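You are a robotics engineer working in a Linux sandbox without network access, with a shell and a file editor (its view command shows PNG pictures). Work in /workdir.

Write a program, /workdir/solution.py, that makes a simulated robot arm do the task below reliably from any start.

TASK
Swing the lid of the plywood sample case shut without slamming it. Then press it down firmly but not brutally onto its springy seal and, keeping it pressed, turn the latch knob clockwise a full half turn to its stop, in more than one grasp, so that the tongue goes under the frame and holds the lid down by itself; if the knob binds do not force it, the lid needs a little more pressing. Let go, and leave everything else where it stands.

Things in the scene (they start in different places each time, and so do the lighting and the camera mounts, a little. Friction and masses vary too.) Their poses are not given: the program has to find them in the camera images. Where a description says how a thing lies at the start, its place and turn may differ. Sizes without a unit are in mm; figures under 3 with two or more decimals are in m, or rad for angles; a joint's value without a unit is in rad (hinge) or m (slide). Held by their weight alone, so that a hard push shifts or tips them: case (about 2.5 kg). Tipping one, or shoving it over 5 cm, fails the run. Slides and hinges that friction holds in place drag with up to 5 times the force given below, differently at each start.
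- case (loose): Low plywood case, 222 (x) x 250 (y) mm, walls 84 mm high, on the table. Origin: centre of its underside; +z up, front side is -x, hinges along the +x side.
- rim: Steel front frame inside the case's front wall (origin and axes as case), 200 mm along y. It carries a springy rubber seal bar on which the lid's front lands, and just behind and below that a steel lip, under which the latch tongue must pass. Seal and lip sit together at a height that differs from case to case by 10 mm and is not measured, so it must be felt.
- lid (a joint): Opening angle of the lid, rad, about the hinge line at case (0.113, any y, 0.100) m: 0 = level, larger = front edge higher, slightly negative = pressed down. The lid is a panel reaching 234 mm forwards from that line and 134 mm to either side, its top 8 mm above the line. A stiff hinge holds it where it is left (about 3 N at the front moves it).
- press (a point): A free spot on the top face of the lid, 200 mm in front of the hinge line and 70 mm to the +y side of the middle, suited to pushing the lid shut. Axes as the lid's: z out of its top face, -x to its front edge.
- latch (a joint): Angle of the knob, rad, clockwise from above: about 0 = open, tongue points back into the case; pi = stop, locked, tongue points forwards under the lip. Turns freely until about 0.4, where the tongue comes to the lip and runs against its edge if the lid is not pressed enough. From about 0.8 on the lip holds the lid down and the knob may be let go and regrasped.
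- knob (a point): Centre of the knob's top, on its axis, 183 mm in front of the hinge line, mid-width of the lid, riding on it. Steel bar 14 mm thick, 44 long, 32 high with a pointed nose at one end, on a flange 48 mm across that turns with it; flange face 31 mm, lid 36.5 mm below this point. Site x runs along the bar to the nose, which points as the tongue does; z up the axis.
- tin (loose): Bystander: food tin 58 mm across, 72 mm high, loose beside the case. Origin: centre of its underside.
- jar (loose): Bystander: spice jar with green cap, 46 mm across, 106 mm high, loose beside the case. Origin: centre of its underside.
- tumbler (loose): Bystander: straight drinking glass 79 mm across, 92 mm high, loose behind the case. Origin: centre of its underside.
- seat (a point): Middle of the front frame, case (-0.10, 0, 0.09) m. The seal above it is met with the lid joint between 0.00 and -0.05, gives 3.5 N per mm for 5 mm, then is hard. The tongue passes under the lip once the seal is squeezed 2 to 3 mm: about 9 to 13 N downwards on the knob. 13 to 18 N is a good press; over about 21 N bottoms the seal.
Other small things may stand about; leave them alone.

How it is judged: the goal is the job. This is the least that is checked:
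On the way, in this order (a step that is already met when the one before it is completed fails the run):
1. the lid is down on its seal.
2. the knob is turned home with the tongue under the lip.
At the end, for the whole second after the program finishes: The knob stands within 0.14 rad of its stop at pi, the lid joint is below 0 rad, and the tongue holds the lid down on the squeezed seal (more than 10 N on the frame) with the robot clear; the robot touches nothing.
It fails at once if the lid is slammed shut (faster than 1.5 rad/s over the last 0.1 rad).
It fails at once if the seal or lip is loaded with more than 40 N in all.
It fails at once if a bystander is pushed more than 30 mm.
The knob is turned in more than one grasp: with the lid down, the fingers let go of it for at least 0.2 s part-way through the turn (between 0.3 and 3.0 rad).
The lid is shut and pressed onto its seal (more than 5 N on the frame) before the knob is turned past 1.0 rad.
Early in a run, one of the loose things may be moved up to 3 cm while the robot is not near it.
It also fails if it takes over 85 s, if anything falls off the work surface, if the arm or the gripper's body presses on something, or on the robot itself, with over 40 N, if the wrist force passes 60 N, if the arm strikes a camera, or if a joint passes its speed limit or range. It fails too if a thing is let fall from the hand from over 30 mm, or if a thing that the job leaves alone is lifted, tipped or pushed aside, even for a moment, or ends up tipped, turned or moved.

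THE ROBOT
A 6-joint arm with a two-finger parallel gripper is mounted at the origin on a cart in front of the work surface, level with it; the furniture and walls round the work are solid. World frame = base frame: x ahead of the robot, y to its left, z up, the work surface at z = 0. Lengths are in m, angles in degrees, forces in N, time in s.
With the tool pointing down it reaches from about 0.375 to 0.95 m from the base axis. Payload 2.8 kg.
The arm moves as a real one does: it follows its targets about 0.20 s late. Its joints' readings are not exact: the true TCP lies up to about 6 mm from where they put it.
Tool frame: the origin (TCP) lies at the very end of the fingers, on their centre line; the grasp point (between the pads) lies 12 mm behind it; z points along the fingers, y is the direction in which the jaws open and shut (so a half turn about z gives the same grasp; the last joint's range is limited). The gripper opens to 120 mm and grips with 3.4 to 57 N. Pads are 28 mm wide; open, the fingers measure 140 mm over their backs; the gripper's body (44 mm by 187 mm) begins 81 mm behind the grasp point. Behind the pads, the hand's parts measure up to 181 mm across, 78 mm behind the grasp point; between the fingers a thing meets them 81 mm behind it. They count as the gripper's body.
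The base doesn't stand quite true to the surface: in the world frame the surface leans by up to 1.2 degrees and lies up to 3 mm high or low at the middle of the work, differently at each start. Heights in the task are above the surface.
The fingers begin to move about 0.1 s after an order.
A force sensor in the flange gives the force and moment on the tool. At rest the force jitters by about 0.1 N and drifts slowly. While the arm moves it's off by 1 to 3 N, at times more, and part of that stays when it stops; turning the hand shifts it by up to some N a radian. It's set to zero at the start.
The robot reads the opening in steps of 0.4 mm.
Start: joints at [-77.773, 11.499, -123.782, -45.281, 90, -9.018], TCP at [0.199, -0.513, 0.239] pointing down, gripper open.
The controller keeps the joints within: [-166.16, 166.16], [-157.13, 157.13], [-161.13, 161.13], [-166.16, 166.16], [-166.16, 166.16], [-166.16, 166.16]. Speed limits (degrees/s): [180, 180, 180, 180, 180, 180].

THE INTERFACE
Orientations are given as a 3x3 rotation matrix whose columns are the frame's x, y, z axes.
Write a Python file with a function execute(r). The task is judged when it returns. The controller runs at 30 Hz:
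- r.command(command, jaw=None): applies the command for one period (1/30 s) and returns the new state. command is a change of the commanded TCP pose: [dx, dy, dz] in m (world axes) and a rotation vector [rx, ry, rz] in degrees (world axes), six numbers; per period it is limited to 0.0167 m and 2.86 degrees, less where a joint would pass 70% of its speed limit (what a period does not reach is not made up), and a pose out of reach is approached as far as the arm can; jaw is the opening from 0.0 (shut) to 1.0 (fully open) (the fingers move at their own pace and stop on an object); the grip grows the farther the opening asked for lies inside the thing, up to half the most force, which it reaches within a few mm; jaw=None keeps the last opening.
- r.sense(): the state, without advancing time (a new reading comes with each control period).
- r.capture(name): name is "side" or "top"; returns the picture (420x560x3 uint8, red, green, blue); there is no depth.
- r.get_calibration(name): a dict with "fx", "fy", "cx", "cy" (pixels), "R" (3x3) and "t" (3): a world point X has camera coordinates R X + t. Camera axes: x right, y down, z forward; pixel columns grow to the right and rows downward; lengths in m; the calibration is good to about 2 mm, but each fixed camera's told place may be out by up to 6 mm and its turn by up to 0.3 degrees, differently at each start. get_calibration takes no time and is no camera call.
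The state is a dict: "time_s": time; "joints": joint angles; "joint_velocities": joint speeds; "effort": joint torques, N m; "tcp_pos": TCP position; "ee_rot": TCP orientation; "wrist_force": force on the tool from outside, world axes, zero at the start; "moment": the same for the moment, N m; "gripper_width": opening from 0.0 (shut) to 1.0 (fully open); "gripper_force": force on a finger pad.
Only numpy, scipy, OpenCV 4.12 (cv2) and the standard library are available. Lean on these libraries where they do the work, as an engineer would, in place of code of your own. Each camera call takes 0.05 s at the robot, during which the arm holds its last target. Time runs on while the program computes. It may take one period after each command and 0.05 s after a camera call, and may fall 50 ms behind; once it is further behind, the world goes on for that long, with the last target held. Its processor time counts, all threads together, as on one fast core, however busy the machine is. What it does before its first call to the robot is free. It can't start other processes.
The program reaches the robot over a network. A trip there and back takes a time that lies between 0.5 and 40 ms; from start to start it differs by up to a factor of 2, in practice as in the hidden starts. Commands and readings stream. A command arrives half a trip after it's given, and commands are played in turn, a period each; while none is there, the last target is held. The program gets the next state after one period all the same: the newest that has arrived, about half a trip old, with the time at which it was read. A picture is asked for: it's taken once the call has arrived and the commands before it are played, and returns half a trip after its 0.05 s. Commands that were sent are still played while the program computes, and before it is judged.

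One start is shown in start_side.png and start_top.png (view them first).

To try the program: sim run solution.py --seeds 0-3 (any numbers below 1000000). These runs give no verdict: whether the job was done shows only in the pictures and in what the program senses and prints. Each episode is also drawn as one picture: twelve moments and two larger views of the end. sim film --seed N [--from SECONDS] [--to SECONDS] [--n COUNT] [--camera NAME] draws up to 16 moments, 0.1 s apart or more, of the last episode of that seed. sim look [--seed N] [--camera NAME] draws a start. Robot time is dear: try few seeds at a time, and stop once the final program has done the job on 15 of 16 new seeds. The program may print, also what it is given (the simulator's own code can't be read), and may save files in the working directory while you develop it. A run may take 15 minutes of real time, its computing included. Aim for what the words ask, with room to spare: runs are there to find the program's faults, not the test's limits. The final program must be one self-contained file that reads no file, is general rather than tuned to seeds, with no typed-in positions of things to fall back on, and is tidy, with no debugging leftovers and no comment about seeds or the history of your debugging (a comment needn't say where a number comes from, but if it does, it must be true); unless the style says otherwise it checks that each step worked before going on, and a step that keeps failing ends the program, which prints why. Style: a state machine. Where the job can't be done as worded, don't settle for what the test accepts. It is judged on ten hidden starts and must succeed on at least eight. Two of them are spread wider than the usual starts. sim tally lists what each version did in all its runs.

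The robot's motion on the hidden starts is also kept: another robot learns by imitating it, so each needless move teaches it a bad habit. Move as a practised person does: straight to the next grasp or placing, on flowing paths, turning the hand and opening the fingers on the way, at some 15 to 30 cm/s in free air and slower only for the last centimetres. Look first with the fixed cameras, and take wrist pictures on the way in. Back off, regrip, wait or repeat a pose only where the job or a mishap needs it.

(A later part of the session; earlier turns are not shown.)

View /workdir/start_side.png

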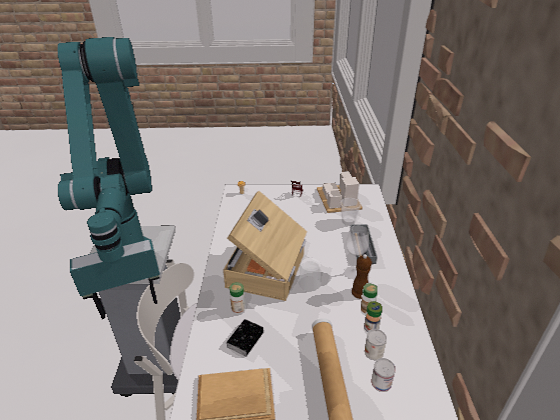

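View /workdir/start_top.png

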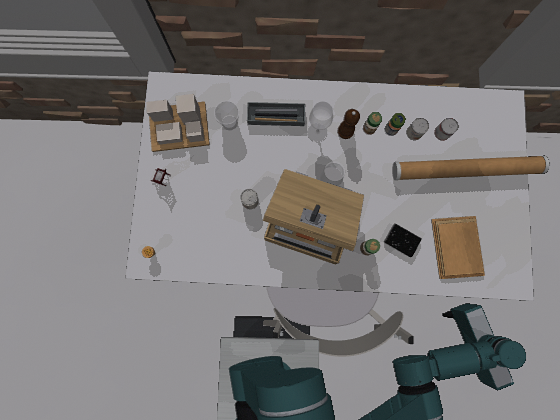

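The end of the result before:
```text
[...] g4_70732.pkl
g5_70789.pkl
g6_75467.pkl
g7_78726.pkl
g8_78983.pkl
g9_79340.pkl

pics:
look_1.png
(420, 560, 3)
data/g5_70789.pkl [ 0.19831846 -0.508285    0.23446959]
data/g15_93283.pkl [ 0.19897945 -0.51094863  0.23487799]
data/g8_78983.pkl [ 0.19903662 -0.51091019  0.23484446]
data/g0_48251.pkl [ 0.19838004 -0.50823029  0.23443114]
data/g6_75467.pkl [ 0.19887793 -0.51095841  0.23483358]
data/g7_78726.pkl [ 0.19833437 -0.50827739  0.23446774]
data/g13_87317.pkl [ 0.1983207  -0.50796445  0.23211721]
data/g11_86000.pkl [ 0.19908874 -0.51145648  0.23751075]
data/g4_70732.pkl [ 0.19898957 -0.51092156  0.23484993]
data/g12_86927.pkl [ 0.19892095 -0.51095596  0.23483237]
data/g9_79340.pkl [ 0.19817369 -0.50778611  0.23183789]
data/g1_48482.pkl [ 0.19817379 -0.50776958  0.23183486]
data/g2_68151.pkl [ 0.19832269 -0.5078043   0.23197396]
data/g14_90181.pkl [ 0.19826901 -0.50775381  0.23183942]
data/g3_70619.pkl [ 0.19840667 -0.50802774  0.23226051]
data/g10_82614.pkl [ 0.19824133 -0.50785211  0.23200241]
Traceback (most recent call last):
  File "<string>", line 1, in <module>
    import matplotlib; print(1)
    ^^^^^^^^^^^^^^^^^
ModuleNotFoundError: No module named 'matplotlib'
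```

```bash
cd /workdir; cat > common.py <<'E'
import cv2,pickle,glob,numpy as np
def load():
    fs=sorted(glob.glob('data/g*'),key=lambda f:int(f.split('/g')[1].split('_')[0]))
    return [pickle.load(open(f,'rb')) for f in fs]
def proj(c,X):
    P=np.asarray(X)@c['R'].T+c['t']
    return np.stack([c['fx']*P[...,0]/P[...,2]+c['cx'],c['fy']*P[...,1]/P[...,2]+c['cy']],-1)
def save(n,im): cv2.imwrite(n,im[...,::-1])
def grid(ims,n):
    ims=list(ims)
    while len(ims)%n: ims.append(ims[0]*0)
    return np.vstack([np.hstack(ims[i:i+n]) for i in range(0,len(ims),n)])
E
python -c "
from common import *
D=load()
save('a.png',grid([cv2.resize(d['top'][130:310,190:390],None,fx=2.2,fy=2.2,interpolation=cv2.INTER_CUBIC) for d in D],4))
save('b.png',grid([cv2.resize(d['side'][160:330,190:360],None,fx=2.5,fy=2.5,interpolation=cv2.INTER_CUBIC) for d in D],4))
"
```

View /workdir/a.png

View /workdir/b.png

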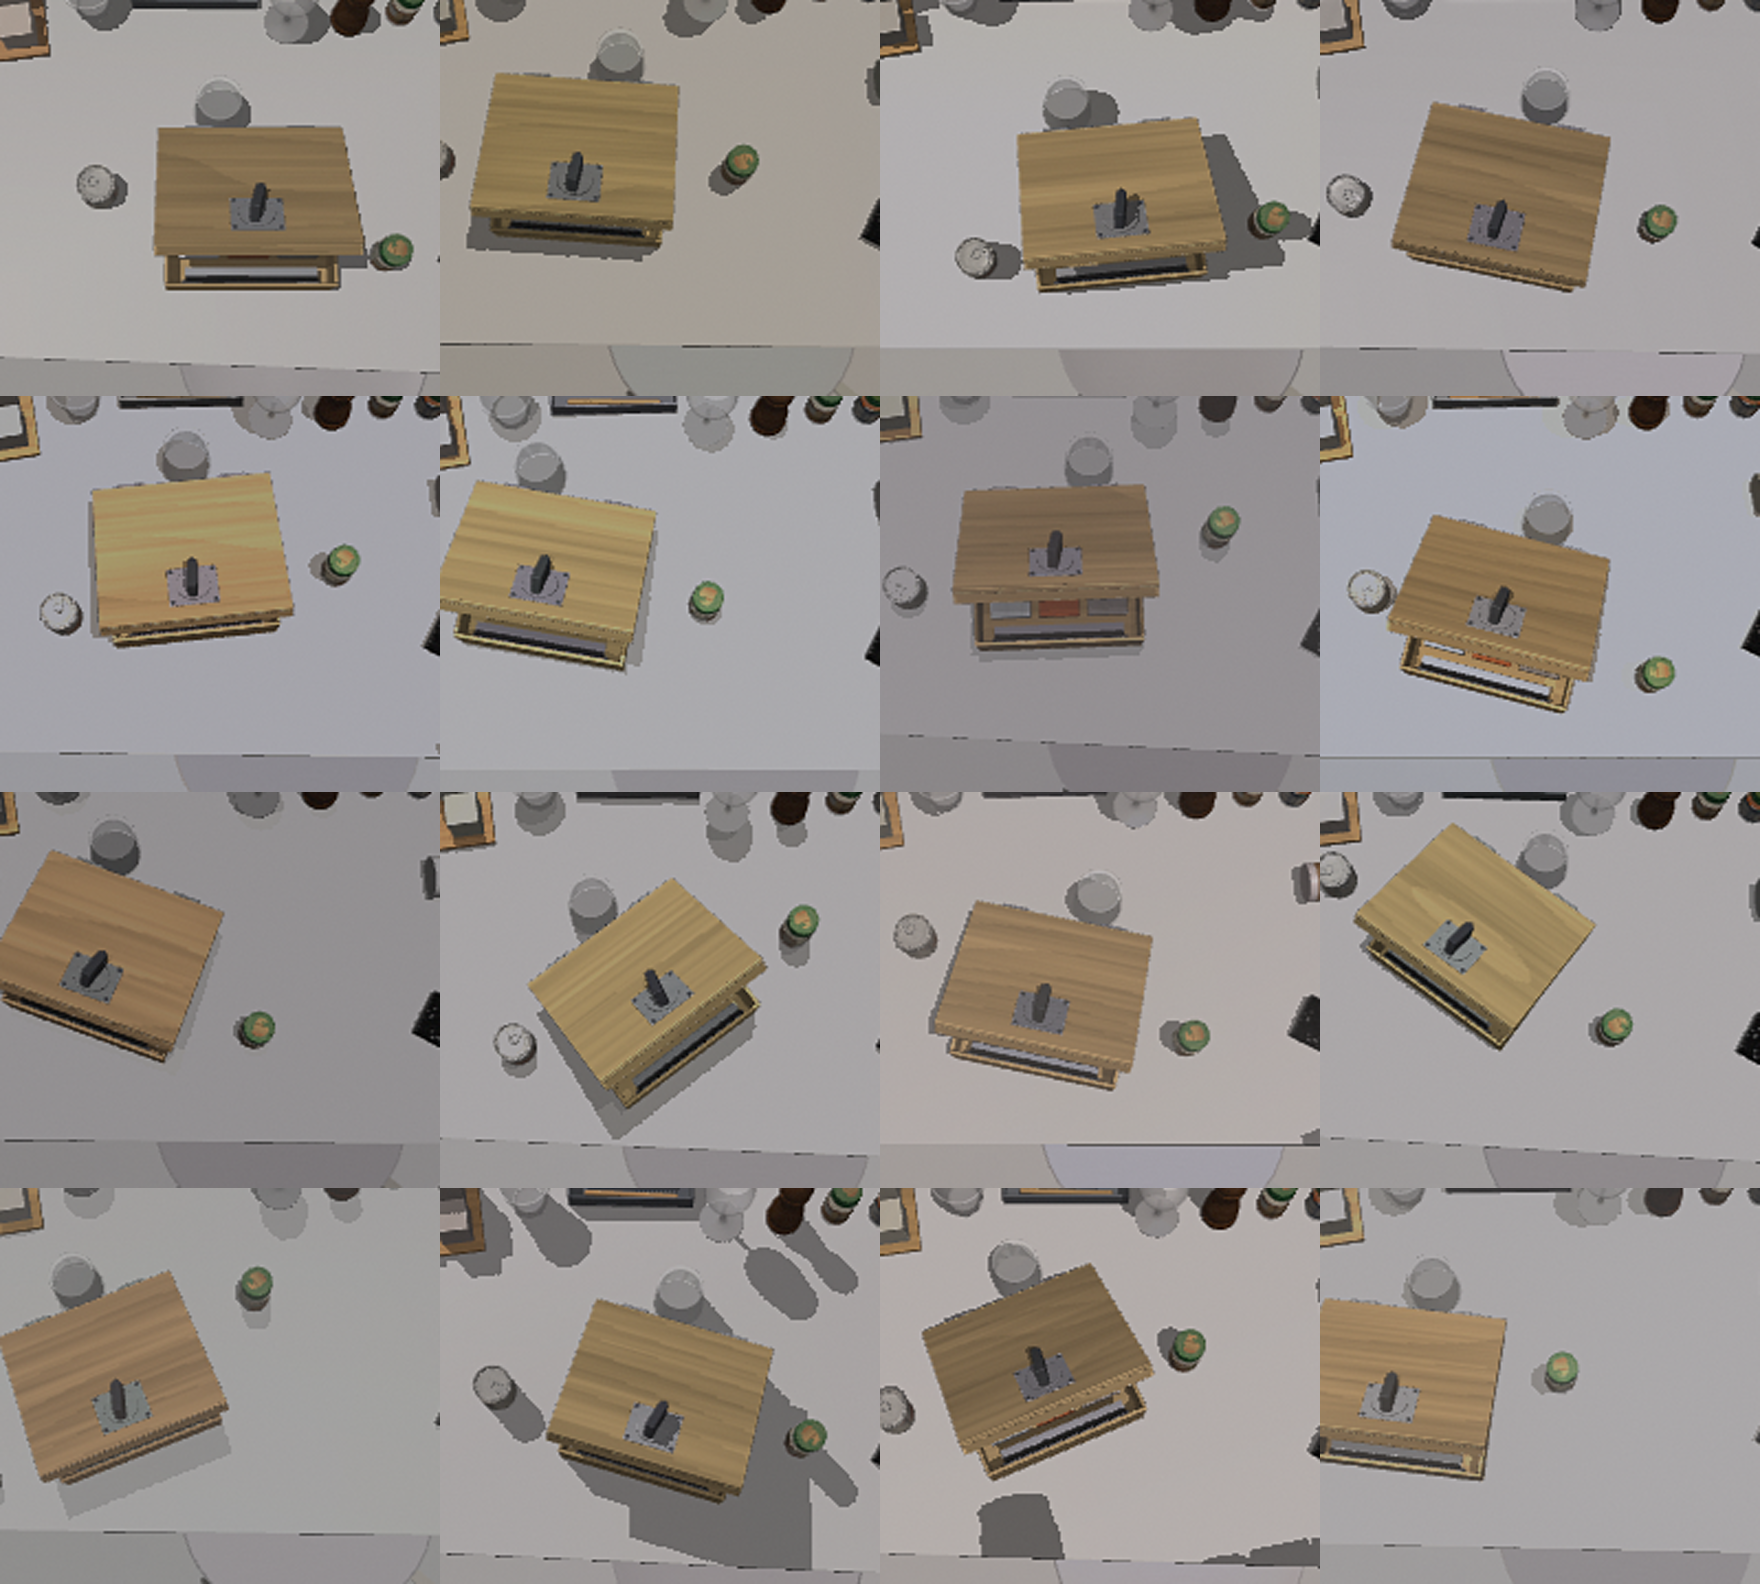

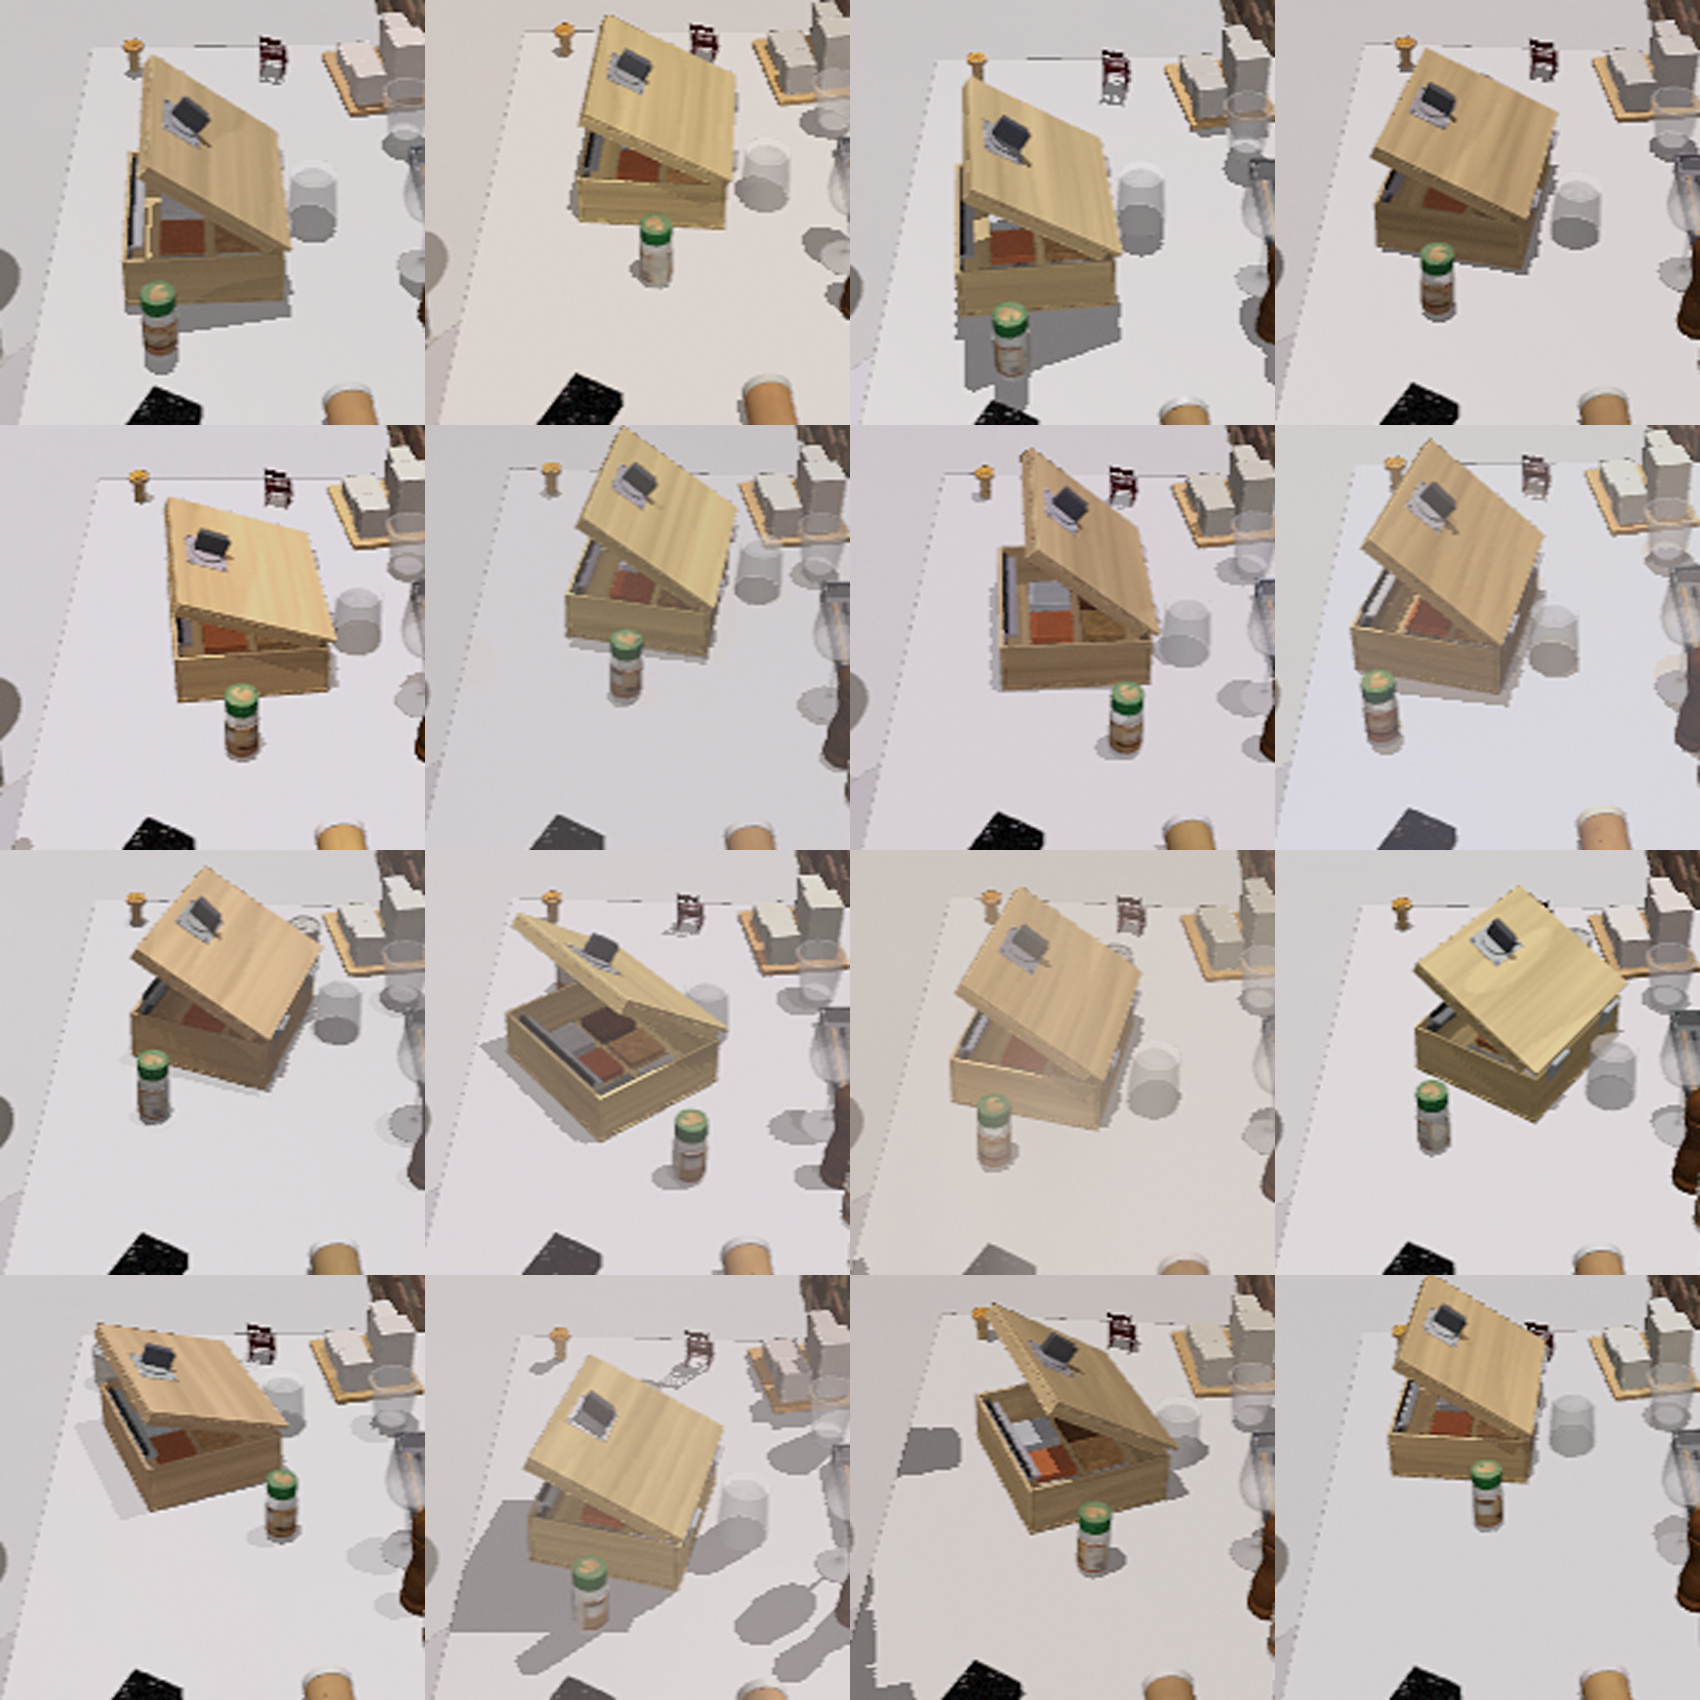

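```bash
cd /workdir; python -c "
from common import *
D=load()
def ch(im):
    f=im.astype(np.float32)+1
    c=(f[...,0]+f[...,1])/2-f[...,2]
    c=c/f.mean(2)
    return c
ims=[]
for i in (6,9,10):
  d=D[i]
  ims+=[cv2.resize(d['top'][140:290,190:350],None,fx=4,fy=4,interpolation=cv2.INTER_NEAREST),cv2.resize(d['side'][160:310,190:350],None,fx=4,fy=4,interpolation=cv2.INTER_NEAREST)]
save('a.png',grid(ims,2))
ims=[]
for i in (1,6,10,13):
  for n in ('top','side'):
    ims.append(cv2.applyColorMap(np.clip(ch(D[i][n])*400+40,0,255).astype(np.uint8),cv2.COLORMAP_TURBO)[...,::-1])
save('b.png',grid(ims,2))
for d in D[:5]:
  for n in ('top','side'):
    c=d[n+'_cal'];print(n,-c['R'].T@c['t'])
"
```

View /workdir/a.png

View /workdir/b.png

```text
top [ 0.34687005 -0.01375965  1.46066759]
side [ 0.55264679 -1.26453677  1.04592957]
top [ 0.37023655 -0.00659766  1.45673608]
side [ 0.58777671 -1.24663936  1.08140041]
top [ 0.32719872 -0.03627263  1.48059579]
side [ 0.57119003 -1.26767508  1.05749142]
top [ 0.3184046  -0.02462732  1.46994416]
side [ 0.5307186  -1.26147661  1.06191429]
top [ 0.3233015  -0.03522651  1.47904031]
side [ 0.58120901 -1.27614823  1.04376927]
```

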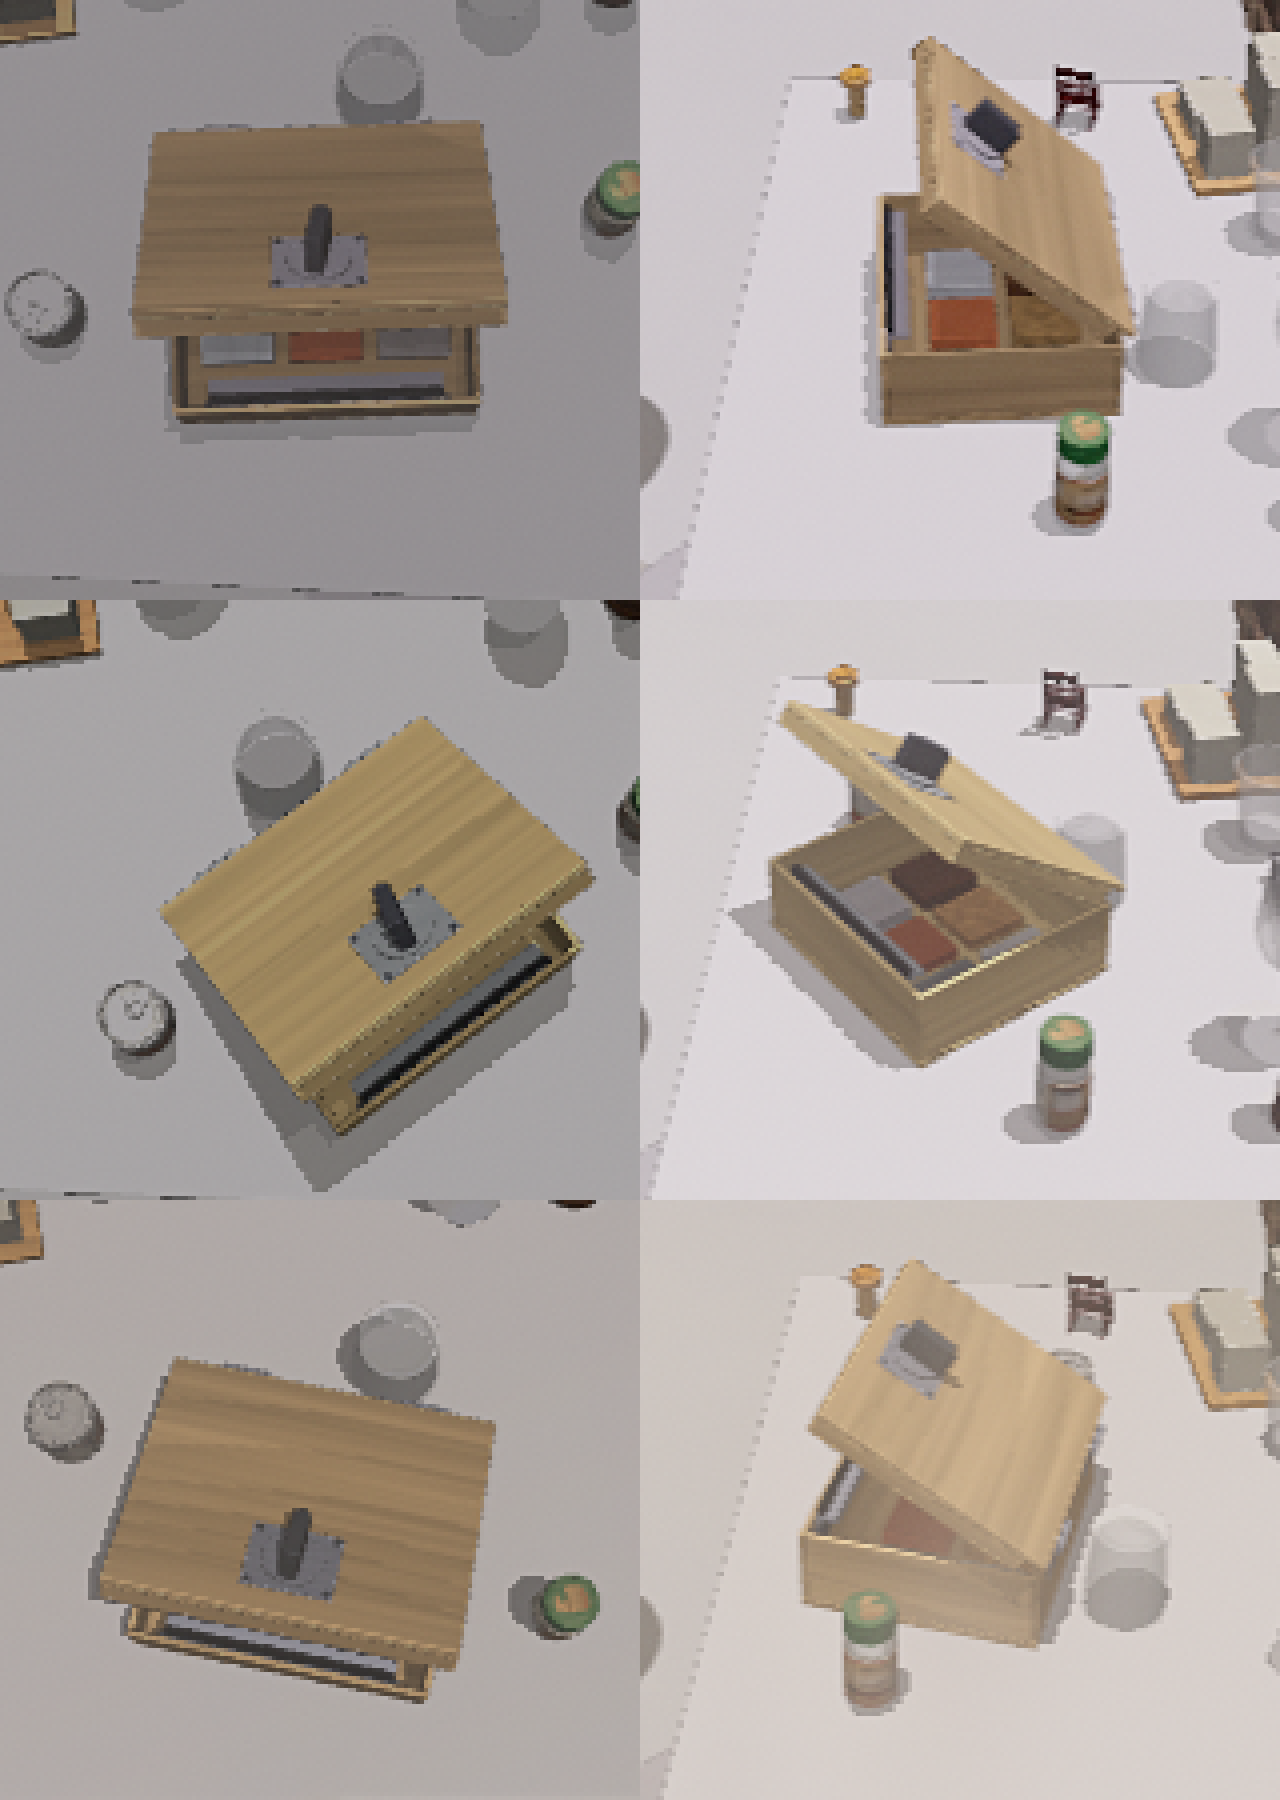

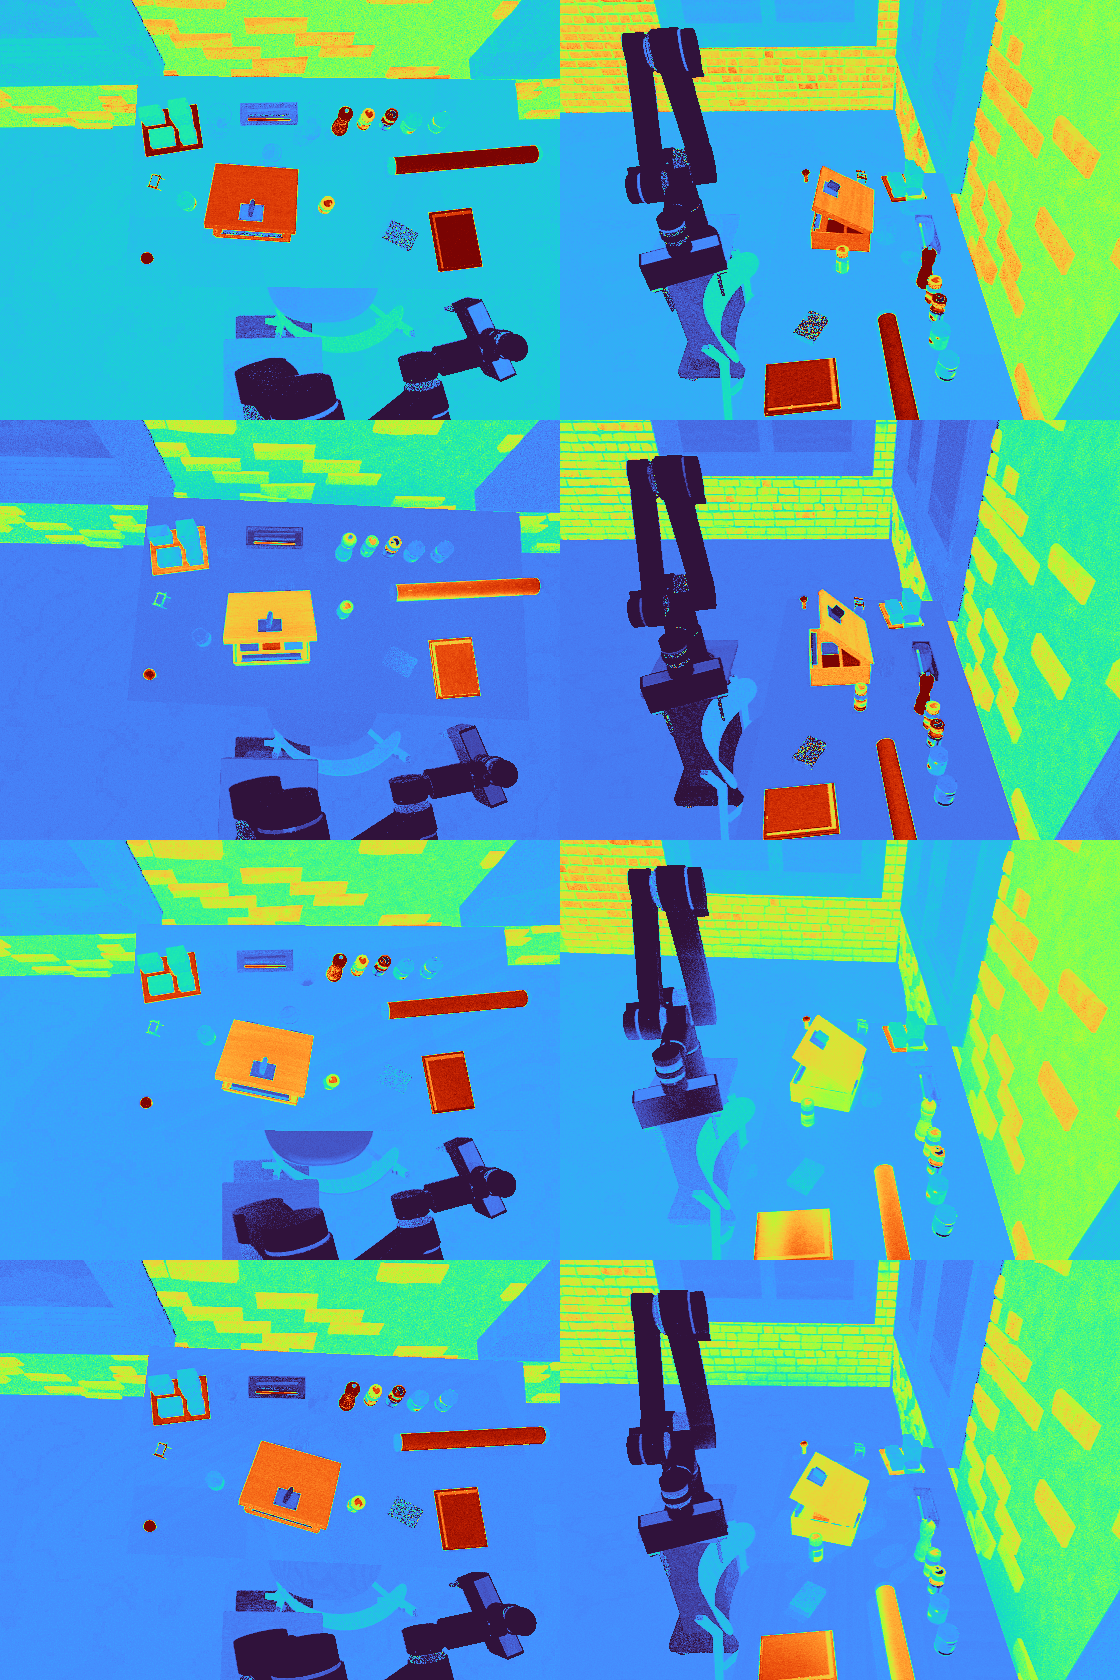

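```bash
cd /workdir; cat > vis.py <<'E'
import cv2, numpy as np
from scipy.optimize import least_squares
from scipy.ndimage import map_coordinates
from scipy.spatial.transform import Rotation as Rot
from common import proj
HINGE=np.array([.113,0,.1])
S=dict(back=0.0,front=-.234,half=.134,sf=-.016,sb=-0.002,pl=.028,pw=.037,pc=-.183)
def rz(a): c,s=np.cos(a),np.sin(a); return np.array([[c,-s,0],[s,c,0],[0,0,1]])
def ry(a): c,s=np.cos(a),np.sin(a); return np.array([[c,0,s],[0,1,0],[-s,0,c]])
def solids(p,S=S):
    x,y,z,yaw,a=p[:5]
    lid=np.array([[xx,s*S['half'],zz] for s in(-1,1) for xx,zz in((S['back'],.008),(S['front'],.008),(S['front'],S['sf']),(S['back'],S['sb']))])
    box=np.array([[i*.111,j*.125,k] for i in(-1,1) for j in(-1,1) for k in(0,.084)])
    pl=np.array([[S['pc']+i*S['pl'],j*S['pw'],.010] for i in(-1,1) for j in(-1,1)])
    V=np.vstack([lid@ry(a).T+HINGE,box,pl@ry(a).T+HINGE])
    return V@rz(yaw).T+[x,y,z]
def chroma(im):
    f=im.astype(np.float32)+1
    c=((f[...,0]+f[...,1])/2-f[...,2])/(f.mean(2)+10)
    return c-np.median(c[140:320,180:400])
def sil(uv,shape):
    m=np.zeros(shape,np.uint8)
    for s in (slice(0,8),slice(8,16)):
        cv2.fillConvexPoly(m,cv2.convexHull(np.round(uv[s]*8).astype(np.int32)),1,shift=3)
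    return m
def coarse(ch,cal):
    m={n:(ch[n]>.14).astype(np.uint8) for n in ch}
    top=cv2.morphologyEx(m['top'],cv2.MORPH_CLOSE,np.ones((5,5)))
    n,lab,st,cen=cv2.connectedComponentsWithStats(top)
    best=(-1,None)
    for i in range(1,n):
        if not 3500<st[i,4]<14000: continue
        c=cal['top'];o=-c['R'].T@c['t'];d=c['R'].T@[(cen[i,0]-c['cx'])/c['fx'],(cen[i,1]-c['cy'])/c['fy'],1]
        X=o+d*(.13-o[2])/d[2]
        for yaw in np.radians(np.arange(-70,71,10)):
            for a in (.25,.5,.75,1.):
                p=np.array([X[0],X[1],0,yaw,a]);V=solids(p);sc=0
                for nm in ch:
                    s=sil(proj(cal[nm],V),m[nm].shape)
                    ring=cv2.dilate(s,np.ones((13,13)))-s
                    sc+=cv2.mean(m[nm],s)[0]-cv2.mean(m[nm],ring)[0]
                if sc>best[0]: best=(sc,p)
    return best
def samples(uv):
    out=[]
    hulls=[cv2.convexHull(uv[s].astype(np.float32),returnPoints=False)[:,0]+s.start for s in(slice(0,8),slice(8,16),slice(16,20))]
    for k,h in enumerate(hulls):
        for i,j in zip(h,np.roll(h,-1)):
            e=uv[j]-uv[i];L=np.hypot(*e)
            if L<6: continue
            n=np.array([e[1],-e[0]])/L
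            if n@(uv[i]-uv[h].mean(0))<0:n=-n
            if k==2:n=-n
            for t in np.arange(2,L-1.5,2.)/L:
                q=uv[i]+t*e
                if k<2 and cv2.pointPolygonTest(uv[hulls[1-k]].astype(np.float32),tuple(map(float,q+n)),True)>-2: continue
                out.append((i,j,t,*n))
    return np.array(out)
def edges(c,uv,reach):
    s=samples(uv);i=s[:,0].astype(int);j=s[:,1].astype(int);t=s[:,2:3];n=s[:,3:]
    q=uv[i]*(1-t)+uv[j]*t
    o=np.arange(-reach-2,reach+2.01,.5)
    P=q[:,None]+o[None,:,None]*n[:,None]
    v=map_coordinates(c,[P[...,1],P[...,0]],order=1)
    ins,out,mid=v[:,:-8],v[:,8:],v[:,4:-4]
    ok=(ins>.14)&(out<.5*ins)&(out>-.25)
    lev=(ins+out)/2;nx=v[:,5:-3]
    ok&=(mid>=lev)&(nx<lev)
    pos=o[4:-4]+.5*(mid-lev)/np.maximum(mid-nx,1e-6)
    cost=np.where(ok,abs(pos),99);b=cost.argmin(1);r=np.arange(len(b));g=cost[r,b]<99
    return i[g],j[g],t[g],n[g],(q+pos[r,b][:,None]*n)[g],g.mean()
def resid(p,E,cal,S=S):
    V=solids(p,S);R=[]
    for k,nm in enumerate(('top','side')):
        uv=proj(cal[nm],V)+p[5+2*k:7+2*k];i,j,t,n,q,_=E[nm]
        R.append(((uv[i]*(1-t)+uv[j]*t-q)*n).sum(1))
    return np.concatenate(R+[p[2:3]/.003*3,p[5:9]/1.3*3])
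def refine(p,ch,cal,reaches=(10,6,4,2,2)):
    for re in reaches:
        E={nm:edges(ch[nm],proj(cal[nm],solids(p))+p[5+2*k:7+2*k],re) for k,nm in enumerate(('top','side'))}
        def f(p):
            r=resid(p,E,cal);s=max(re/4,.7);m=r[:-5];r[:-5]=np.sign(m)*s*np.sqrt(np.log1p((m/s)**2));return r
        p=least_squares(f,p,x_scale=[.003]*3+[.03]*2+[1]*4,max_nfev=6).x
    return p,E
def draw(im,cal,p,k,E=None,z=4,R=75):
    uv=proj(cal,solids(p))+p[5+2*k:7+2*k];c=uv[:16].mean(0).astype(int)-R
    o=cv2.resize(im[c[1]:c[1]+2*R,c[0]:c[0]+2*R],None,fx=z,fy=z,interpolation=cv2.INTER_NEAREST)
    T=lambda u:np.round((u-c+.5)*z-.5).astype(np.int32)
    for s in(slice(0,8),slice(8,16),slice(16,20)): cv2.polylines(o,[cv2.convexHull(T(uv[s]))],True,(255,0,0))
    if E:
        for q in E[4]: cv2.circle(o,tuple(map(int,T(q))),1,(0,0,255),-1)
    return o
E
cat > t1.py <<'E'
from common import *; from vis import *; import vis,time
np.set_printoptions(precision=4,suppress=True,linewidth=150)
D=load();F=[]
for d in D:
    cal={n:d[n+'_cal'] for n in('top','side')};ch={n:chroma(d[n]) for n in cal}
    t=time.time();sc,p=coarse(ch,cal);t1=time.time();p,E=refine(np.r_[p,0,0,0,0],ch,cal)
    print(round(sc,2),p,E['top'][5].round(2),E['side'][5].round(2),np.median(abs(resid(p,E,cal))).round(2),round(t1-t,2),round(time.time()-t1,2));F.append([p,E,cal,ch])
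ks=list(S)
for it in range(3):
    def f(v):
        s=dict(zip(ks,v[:len(ks)]));P=v[len(ks):].reshape(-1,9)
        return np.concatenate([resid(p,f[1],f[2],s) for p,f in zip(P,F)])
    v=least_squares(f,np.r_[[S[k] for k in ks],np.ravel([f[0] for f in F])],loss='soft_l1',f_scale=.5,x_scale='jac',max_nfev=10).x
    S.update(zip(ks,v));print({k:round(float(S[k]),4) for k in S})
    for f_,p in zip(F,v[len(ks):].reshape(-1,9)): f_[0],f_[1]=refine(p,f_[3],f_[2],(2,))
print(np.array([f[0] for f in F]))
save('a.png',grid([draw(D[i][n],F[i][2][n],F[i][0],k,F[i][1][n],z=3) for i in(0,6,9,10,11,14) for k,n in enumerate(('top','side'))],4))
E
python t1.py
```

View /workdir/a.png

```text
1.38 [ 0.539  -0.0835  0.0005  0.0044  0.6692  0.3701 -0.7856 -0.9083 -0.4047] 0.97 0.79 0.21 0.09 0.11
1.47 [ 0.5843  0.0562 -0.002  -0.0916  0.477  -0.5807  1.0362  1.0744  1.3453] 0.96 0.85 0.29 0.07 0.11
1.53 [ 0.5268 -0.0721  0.0004  0.0664  0.5728  0.3573 -0.246  -0.2626 -0.6392] 0.93 0.8 0.18 0.14 0.1
1.57 [ 0.5387 -0.001  -0.0012 -0.2137  0.3578 -0.1225  0.5259  0.5287  0.5075] 0.96 0.82 0.21 0.07 0.11
1.56 [ 0.6001 -0.0105  0.0001  0.084   0.3615  0.2985 -0.1695 -0.1988 -0.6972] 0.96 0.9 0.23 0.13 0.1
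1.6 [ 0.5937  0.0976 -0.0007 -0.2045  0.598   0.2024  0.247   0.1223  0.0402] 0.94 0.84 0.29 0.13 0.1
1.46 [ 0.5758  0.0045  0.0006  0.0592  0.7535  0.6209  0.5567  0.5852 -0.9449] 0.94 0.81 0.2 0.07 0.1
1.42 [ 0.5216 -0.0044 -0.0011 -0.2793  0.6972 -0.2157  0.325   0.2609  0.9059] 0.94 0.8 0.23 0.07 0.11
1.63 [ 0.5808  0.0843  0.0008 -0.3654  0.4525  0.257  -0.7615 -0.8599 -0.7246] 0.92 0.85 0.2 0.13 0.1
1.33 [ 0.5383 -0.0169  0.0002  0.657   0.643   0.2352 -1.5555 -1.9565 -0.1801] 0.9 0.9 0.23 0.13 0.1
1.47 [ 0.5322  0.0074  0.001  -0.2325  0.5608  0.7173 -0.2304 -0.286  -1.1294] 0.9 0.8 0.2 0.07 0.11
1.52 [ 0.622   0.0382  0.0001 -0.6082  0.4659  0.2274 -0.9346 -1.06   -0.149 ] 0.94 0.86 0.23 0.13 0.11
1.56 [ 0.5422  0.1121  0.0005  0.359   0.3823  0.095  -0.9629 -1.1905 -0.2962] 0.98 0.93 0.18 0.07 0.1
1.55 [ 0.5391 -0.0499 -0.0005 -0.2662  0.3941  0.3471  0.9396  0.9984 -0.3995] 0.98 0.83 0.21 0.1 0.11
1.46 [ 0.5795  0.0445 -0.0019  0.4101  0.5923 -0.5533 -0.1799 -0.2358  1.4901] 0.98 0.86 0.23 0.07 0.11
1.6 [ 0.5406  0.1517 -0.0007 -0.1313  0.5626 -0.1907 -0.069  -0.1293  0.2094] 0.9 0.78 0.25 0.13 0.18
{'back': -0.0, 'front': -0.233, 'half': 0.1334, 'sf': -0.015, 'sb': -0.0092, 'pl': 0.0303, 'pw': 0.0352, 'pc': -0.183}
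{'back': 0.0, 'front': -0.2329, 'half': 0.1334, 'sf': -0.0151, 'sb': -0.0113, 'pl': 0.0303, 'pw': 0.0352, 'pc': -0.1829}
{'back': 0.0, 'front': -0.2329, 'half': 0.1334, 'sf': -0.015, 'sb': -0.0113, 'pl': 0.0303, 'pw': 0.0352, 'pc': -0.183}
[[ 0.5388 -0.0838  0.0009  0.0047  0.6704  0.2877 -0.8366 -0.9475 -0.4231]
 [ 0.5842  0.0562 -0.0018 -0.0907  0.4815 -0.6148  1.013   1.0682  1.4328]
 [ 0.5265 -0.0724  0.0007  0.0669  0.5743  0.282  -0.3164 -0.3067 -0.6536]
 [ 0.5382 -0.0012 -0.0008 -0.2141  0.3565 -0.2053  0.4318  0.5219  0.4989]
 [ 0.6    -0.0108  0.0003  0.087   0.3648  0.2521 -0.2162 -0.2469 -0.6942]
 [ 0.5934  0.0975 -0.0005 -0.2043  0.6026  0.18    0.1594  0.0396  0.0532]
 [ 0.5757  0.0043  0.0009  0.0582  0.7526  0.5969  0.5665  0.6707 -0.9227]
 [ 0.5213 -0.0045 -0.0008 -0.2801  0.6987 -0.2735  0.2421  0.2414  0.926 ]
 [ 0.5804  0.0842  0.0011 -0.3649  0.4524  0.2108 -0.8435 -0.9106 -0.7465]
 [ 0.5384 -0.0169  0.0003  0.6584  0.6435  0.2339 -1.5907 -2.0325 -0.1175]
 [ 0.5318  0.007   0.0013 -0.2321  0.565   0.6513 -0.3386 -0.3946 -1.1537]
 [ 0.6218  0.0386  0.0003 -0.6079  0.4654  0.1856 -1.0339 -1.1376 -0.1717]
 [ 0.542   0.1119  0.0009  0.3597  0.3825  0.0595 -0.9913 -1.18   -0.271 ]
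 [ 0.5387 -0.0501 -0.0001 -0.267   0.3939  0.28    0.8569  0.9956 -0.418 ]
 [ 0.5793  0.0447 -0.0016  0.4099  0.5917 -0.5589 -0.2211 -0.252   1.5383]
 [ 0.5405  0.1516 -0.0007 -0.1287  0.566  -0.2472 -0.0941 -0.1541  0.23  ]]
```

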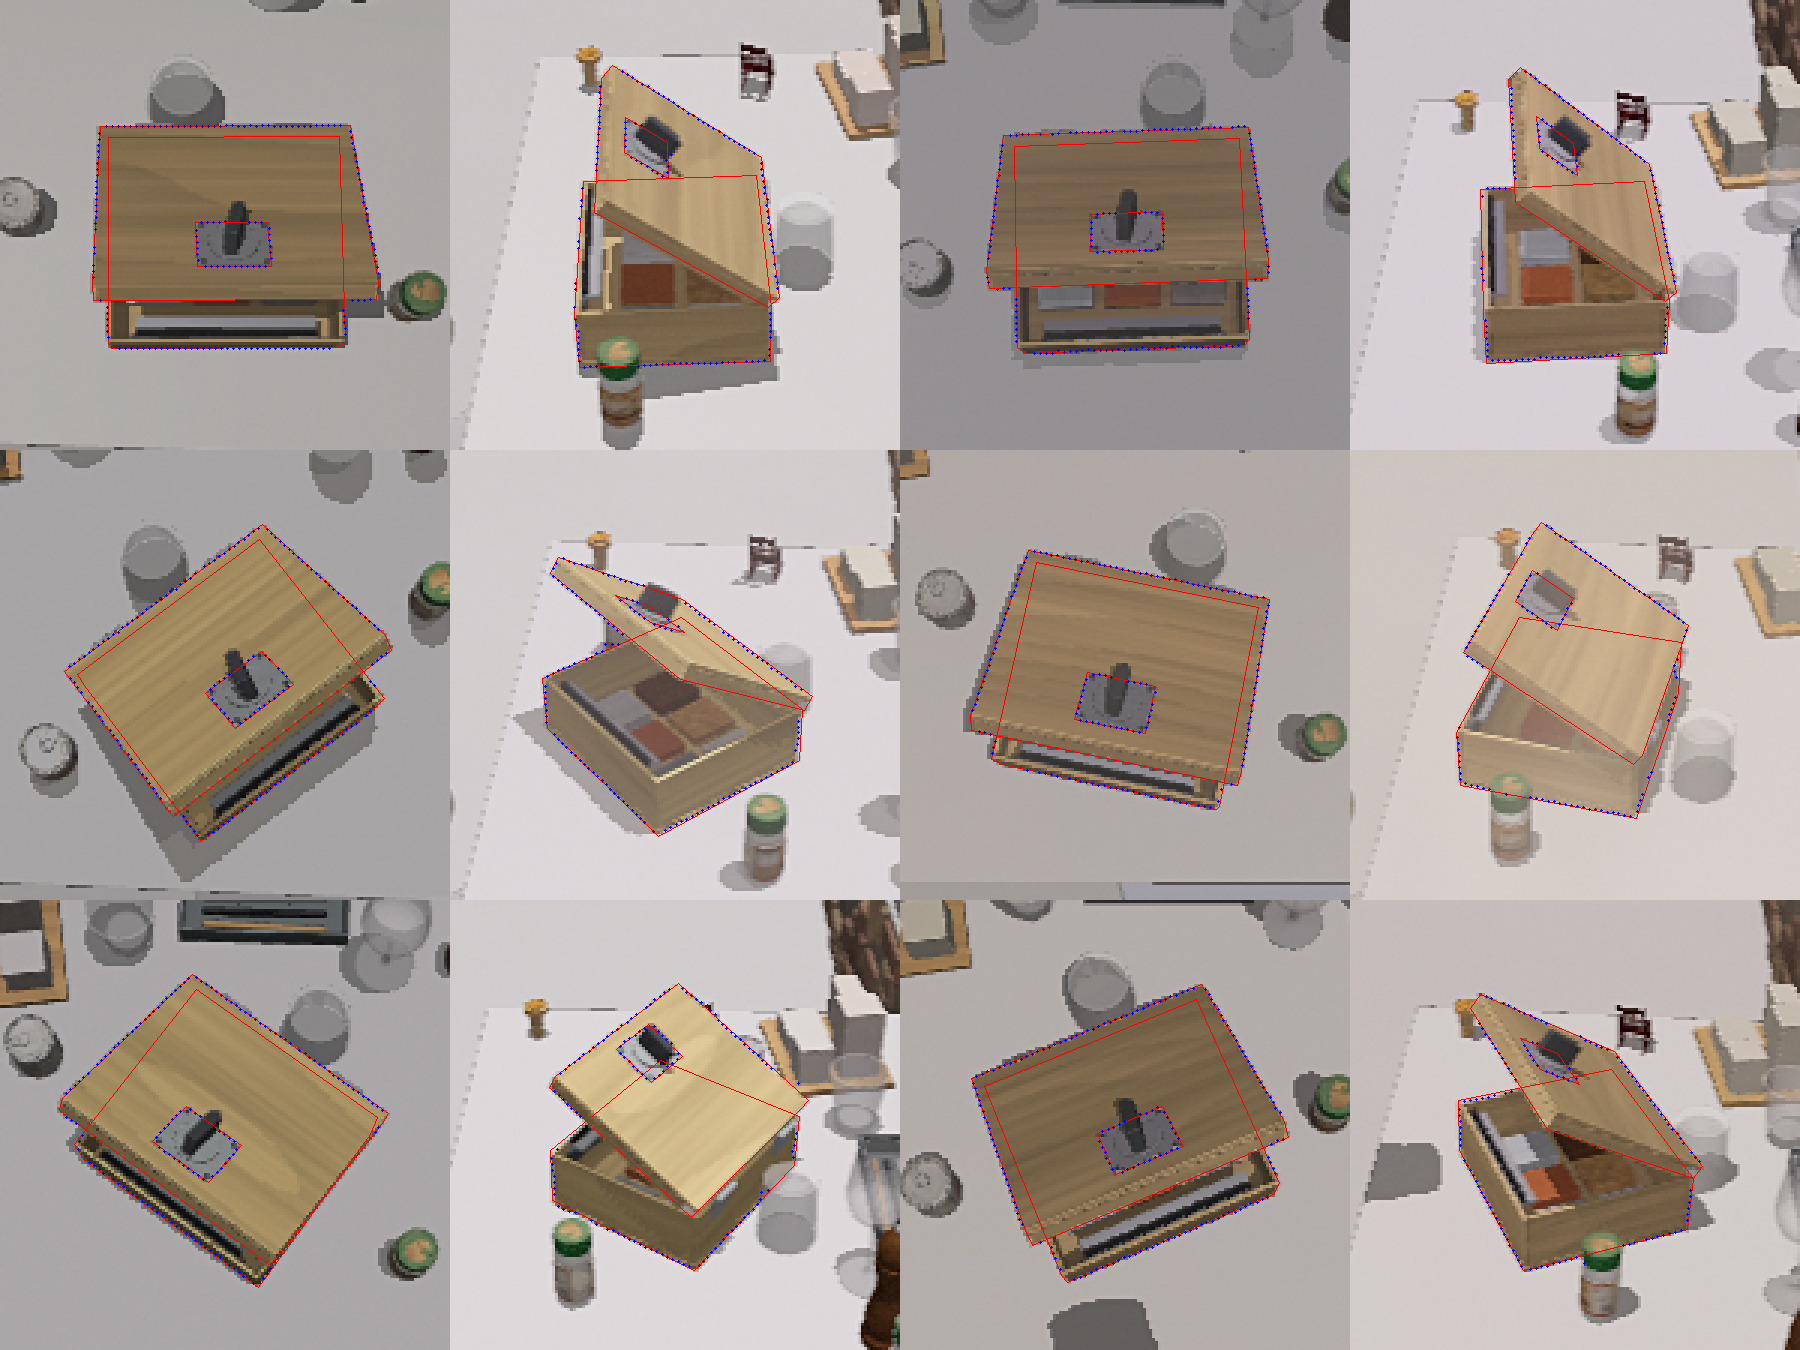

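```bash
cd /workdir; mkdir -p logs; python - <<'E'
v=open('vis.py').read().replace("from common import proj\n",'''def proj(c,X):
    P=np.asarray(X)@c['R'].T+c['t']
    return np.stack([c['fx']*P[...,0]/P[...,2]+c['cx'],c['fy']*P[...,1]/P[...,2]+c['cy']],-1)
''').replace("front=-.234,half=.134,sf=-.016,sb=-0.002,pl=.028,pw=.037","front=-.233,half=.1335,sf=-.015,sb=-0.011,pl=.030,pw=.035")
open('vis.py','w').write(v)
open('e1.py','w').write(v+'''
import pickle,time
def execute(r):
    L=[];I=[]
    try: run(r,L,I)
    finally: pickle.dump((L,I),open("logs/e1_%d.pkl"%int(abs(r.get_calibration("top")["t"][1])*1e5),"wb"))
def run(r,L,I):
    cal={n:r.get_calibration(n) for n in("top","side")}
    def pic(tag):
        im={n:r.capture(n) for n in cal};I.append(dict(tag=tag,im=im,s=r.sense(),cal=cal));return im
    s0=r.sense();print(s0['tcp_pos'],s0['ee_rot'][:,0])
    im=pic("start");ch={n:chroma(im[n]) for n in cal}
    sc,p=coarse(ch,cal);p,E=refine(np.r_[p,0,0,0,0],ch,cal);print(p.round(4));I[0]['p']=p
    st=dict(c=np.r_[s0['tcp_pos'],np.arctan2(s0['ee_rot'][1,0],s0['ee_rot'][0,0])],tag="")
    def step(c,jaw=None):
        d=c-st['c'];s=r.command([*d[:3],0,0,np.degrees(d[3])],jaw);st['c']=c.copy();L.append(dict(s,c=c.copy(),tag=st['tag']));return s
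    def go(pts,T,jaw=None):
        from scipy.interpolate import BPoly
        B=BPoly(np.array([st['c']]+pts)[:,None],[0,1]);n=int(T*30)
        for i in range(1,n+1):
            u=i/n;step(B(u*u*(3-2*u)),jaw)
    def wait(T,jaw=None):
        for i in range(int(T*30)): s=step(st['c'],jaw)
        return s
    def lp(q,a): return rz(p[3])@(ry(a)@q+HINGE)+p[:3]
    yaw=p[3];a=p[4]
    def tip(a): return np.r_[lp([-.2,.07,.008],a)+rz(yaw)@[.012,0,0],yaw]
    top=.1+.234*np.sin(a)+.06
    h=tip(a+.15);st['tag']='approach'
    go([np.r_[.35,-.35,top+.03,(st['c'][3]+yaw)/2],np.r_[h[:2],top+.08,yaw],h],3.5,0.)
    st['tag']='hover';s=wait(.8);im=pic("hover");f0=s['wrist_force']
    ch={n:chroma(im[n]) for n in cal};p2,E=refine(p.copy(),ch,cal);print(p2.round(4),E['top'][5],E['side'][5])
    a+=.15;st['tag']='swing';fs=[]
    while a>-.12:
        a-=(.3 if a>.12 else .03)/30
        s=step(tip(a));f=(s['wrist_force']-f0)[2]
        if .06<a<.11: fs.append(f)
        if a<.06 and f>np.median(fs)+12 or f>32: break
    print("stop",a,np.median(fs),f)
    st['tag']='hold';wait(.7);pic("pressed");st['tag']='lift'
    go([st['c']+[0,0,.008,0]],1.5)
    k=np.r_[lp([-.183,0,.0445],-.02),yaw]
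    go([st['c']+[0,0,.07,0],k+[0,0,.04,0],k+[0,0,.015,0]],1.5,.5);wait(.7);pic("above")
    st['tag']='spin';go([st['c']+[0,0,0,-1.57]],2);wait(.7);pic("above90");go([st['c']+[0,0,0,3.14]],3.5);wait(.7);pic("above-90")
    go([st['c']+[0,0,0,-1.57]],2);wait(.3)
    st['tag']='down';go([st['c']-[0,0,.033,0]],1.);wait(.5);pic("around")
    st['tag']='grip';wait(1.5,0.);pic("grip")
''')
E
sim run e1.py --seeds 9-10; ls logs pics
```

```text
seed 9: ran (33.31 s, 0.33 s of it while the program computed)
  peaks (forces smoothed over 0.04 s; joint_speed as a share of its limit): {'wrist_N': 27.09, 'joint_speed': 0.43}
  printed:
    [ 0.19817635 -0.50772888  0.23179675] [ 0.3622316  -0.93194489 -0.01634012]
    [ 5.3840e-01 -1.7000e-02  3.0000e-04  6.5830e-01  6.4320e-01  2.3310e-01
     -1.5905e+00 -2.0470e+00 -1.2810e-01]
    [ 5.3820e-01 -1.6900e-02  4.0000e-04  6.5850e-01  6.4200e-01  2.0340e-01
     -1.5759e+00 -1.9669e+00 -9.6600e-02] 0.7151162790697675 0.8703703703703703
    stop -0.10078503825735714 3.0163035680765704 16.020738987388814
seed 10: ran (32.59 s, 0.34 s of it while the program computed)
  peaks (forces smoothed over 0.04 s; joint_speed as a share of its limit): {'wrist_N': 24.89, 'joint_speed': 0.43}
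  printed:
    [ 0.19819683 -0.50766959  0.23176222] [ 0.36229361 -0.93191972 -0.01640049]
    [ 0.5318  0.007   0.0012 -0.2321  0.5646  0.6437 -0.3332 -0.3885 -1.1554]
    [ 0.5318  0.0071  0.0013 -0.2322  0.5629  0.6561 -0.3259 -0.3801 -1.1246] 0.6875 0.7727272727272727
    stop -0.08637472455042468 2.8216932770814744 15.315299724882106
seed 9 drawn, picture: /workdir/pics/film_18_9.png
seed 10 drawn, picture: /workdir/pics/film_18_10.png
2 run
logs:
e1_58989.pkl
e1_59768.pkl

pics:
film_18_10.png
film_18_9.png
look_1.png
```

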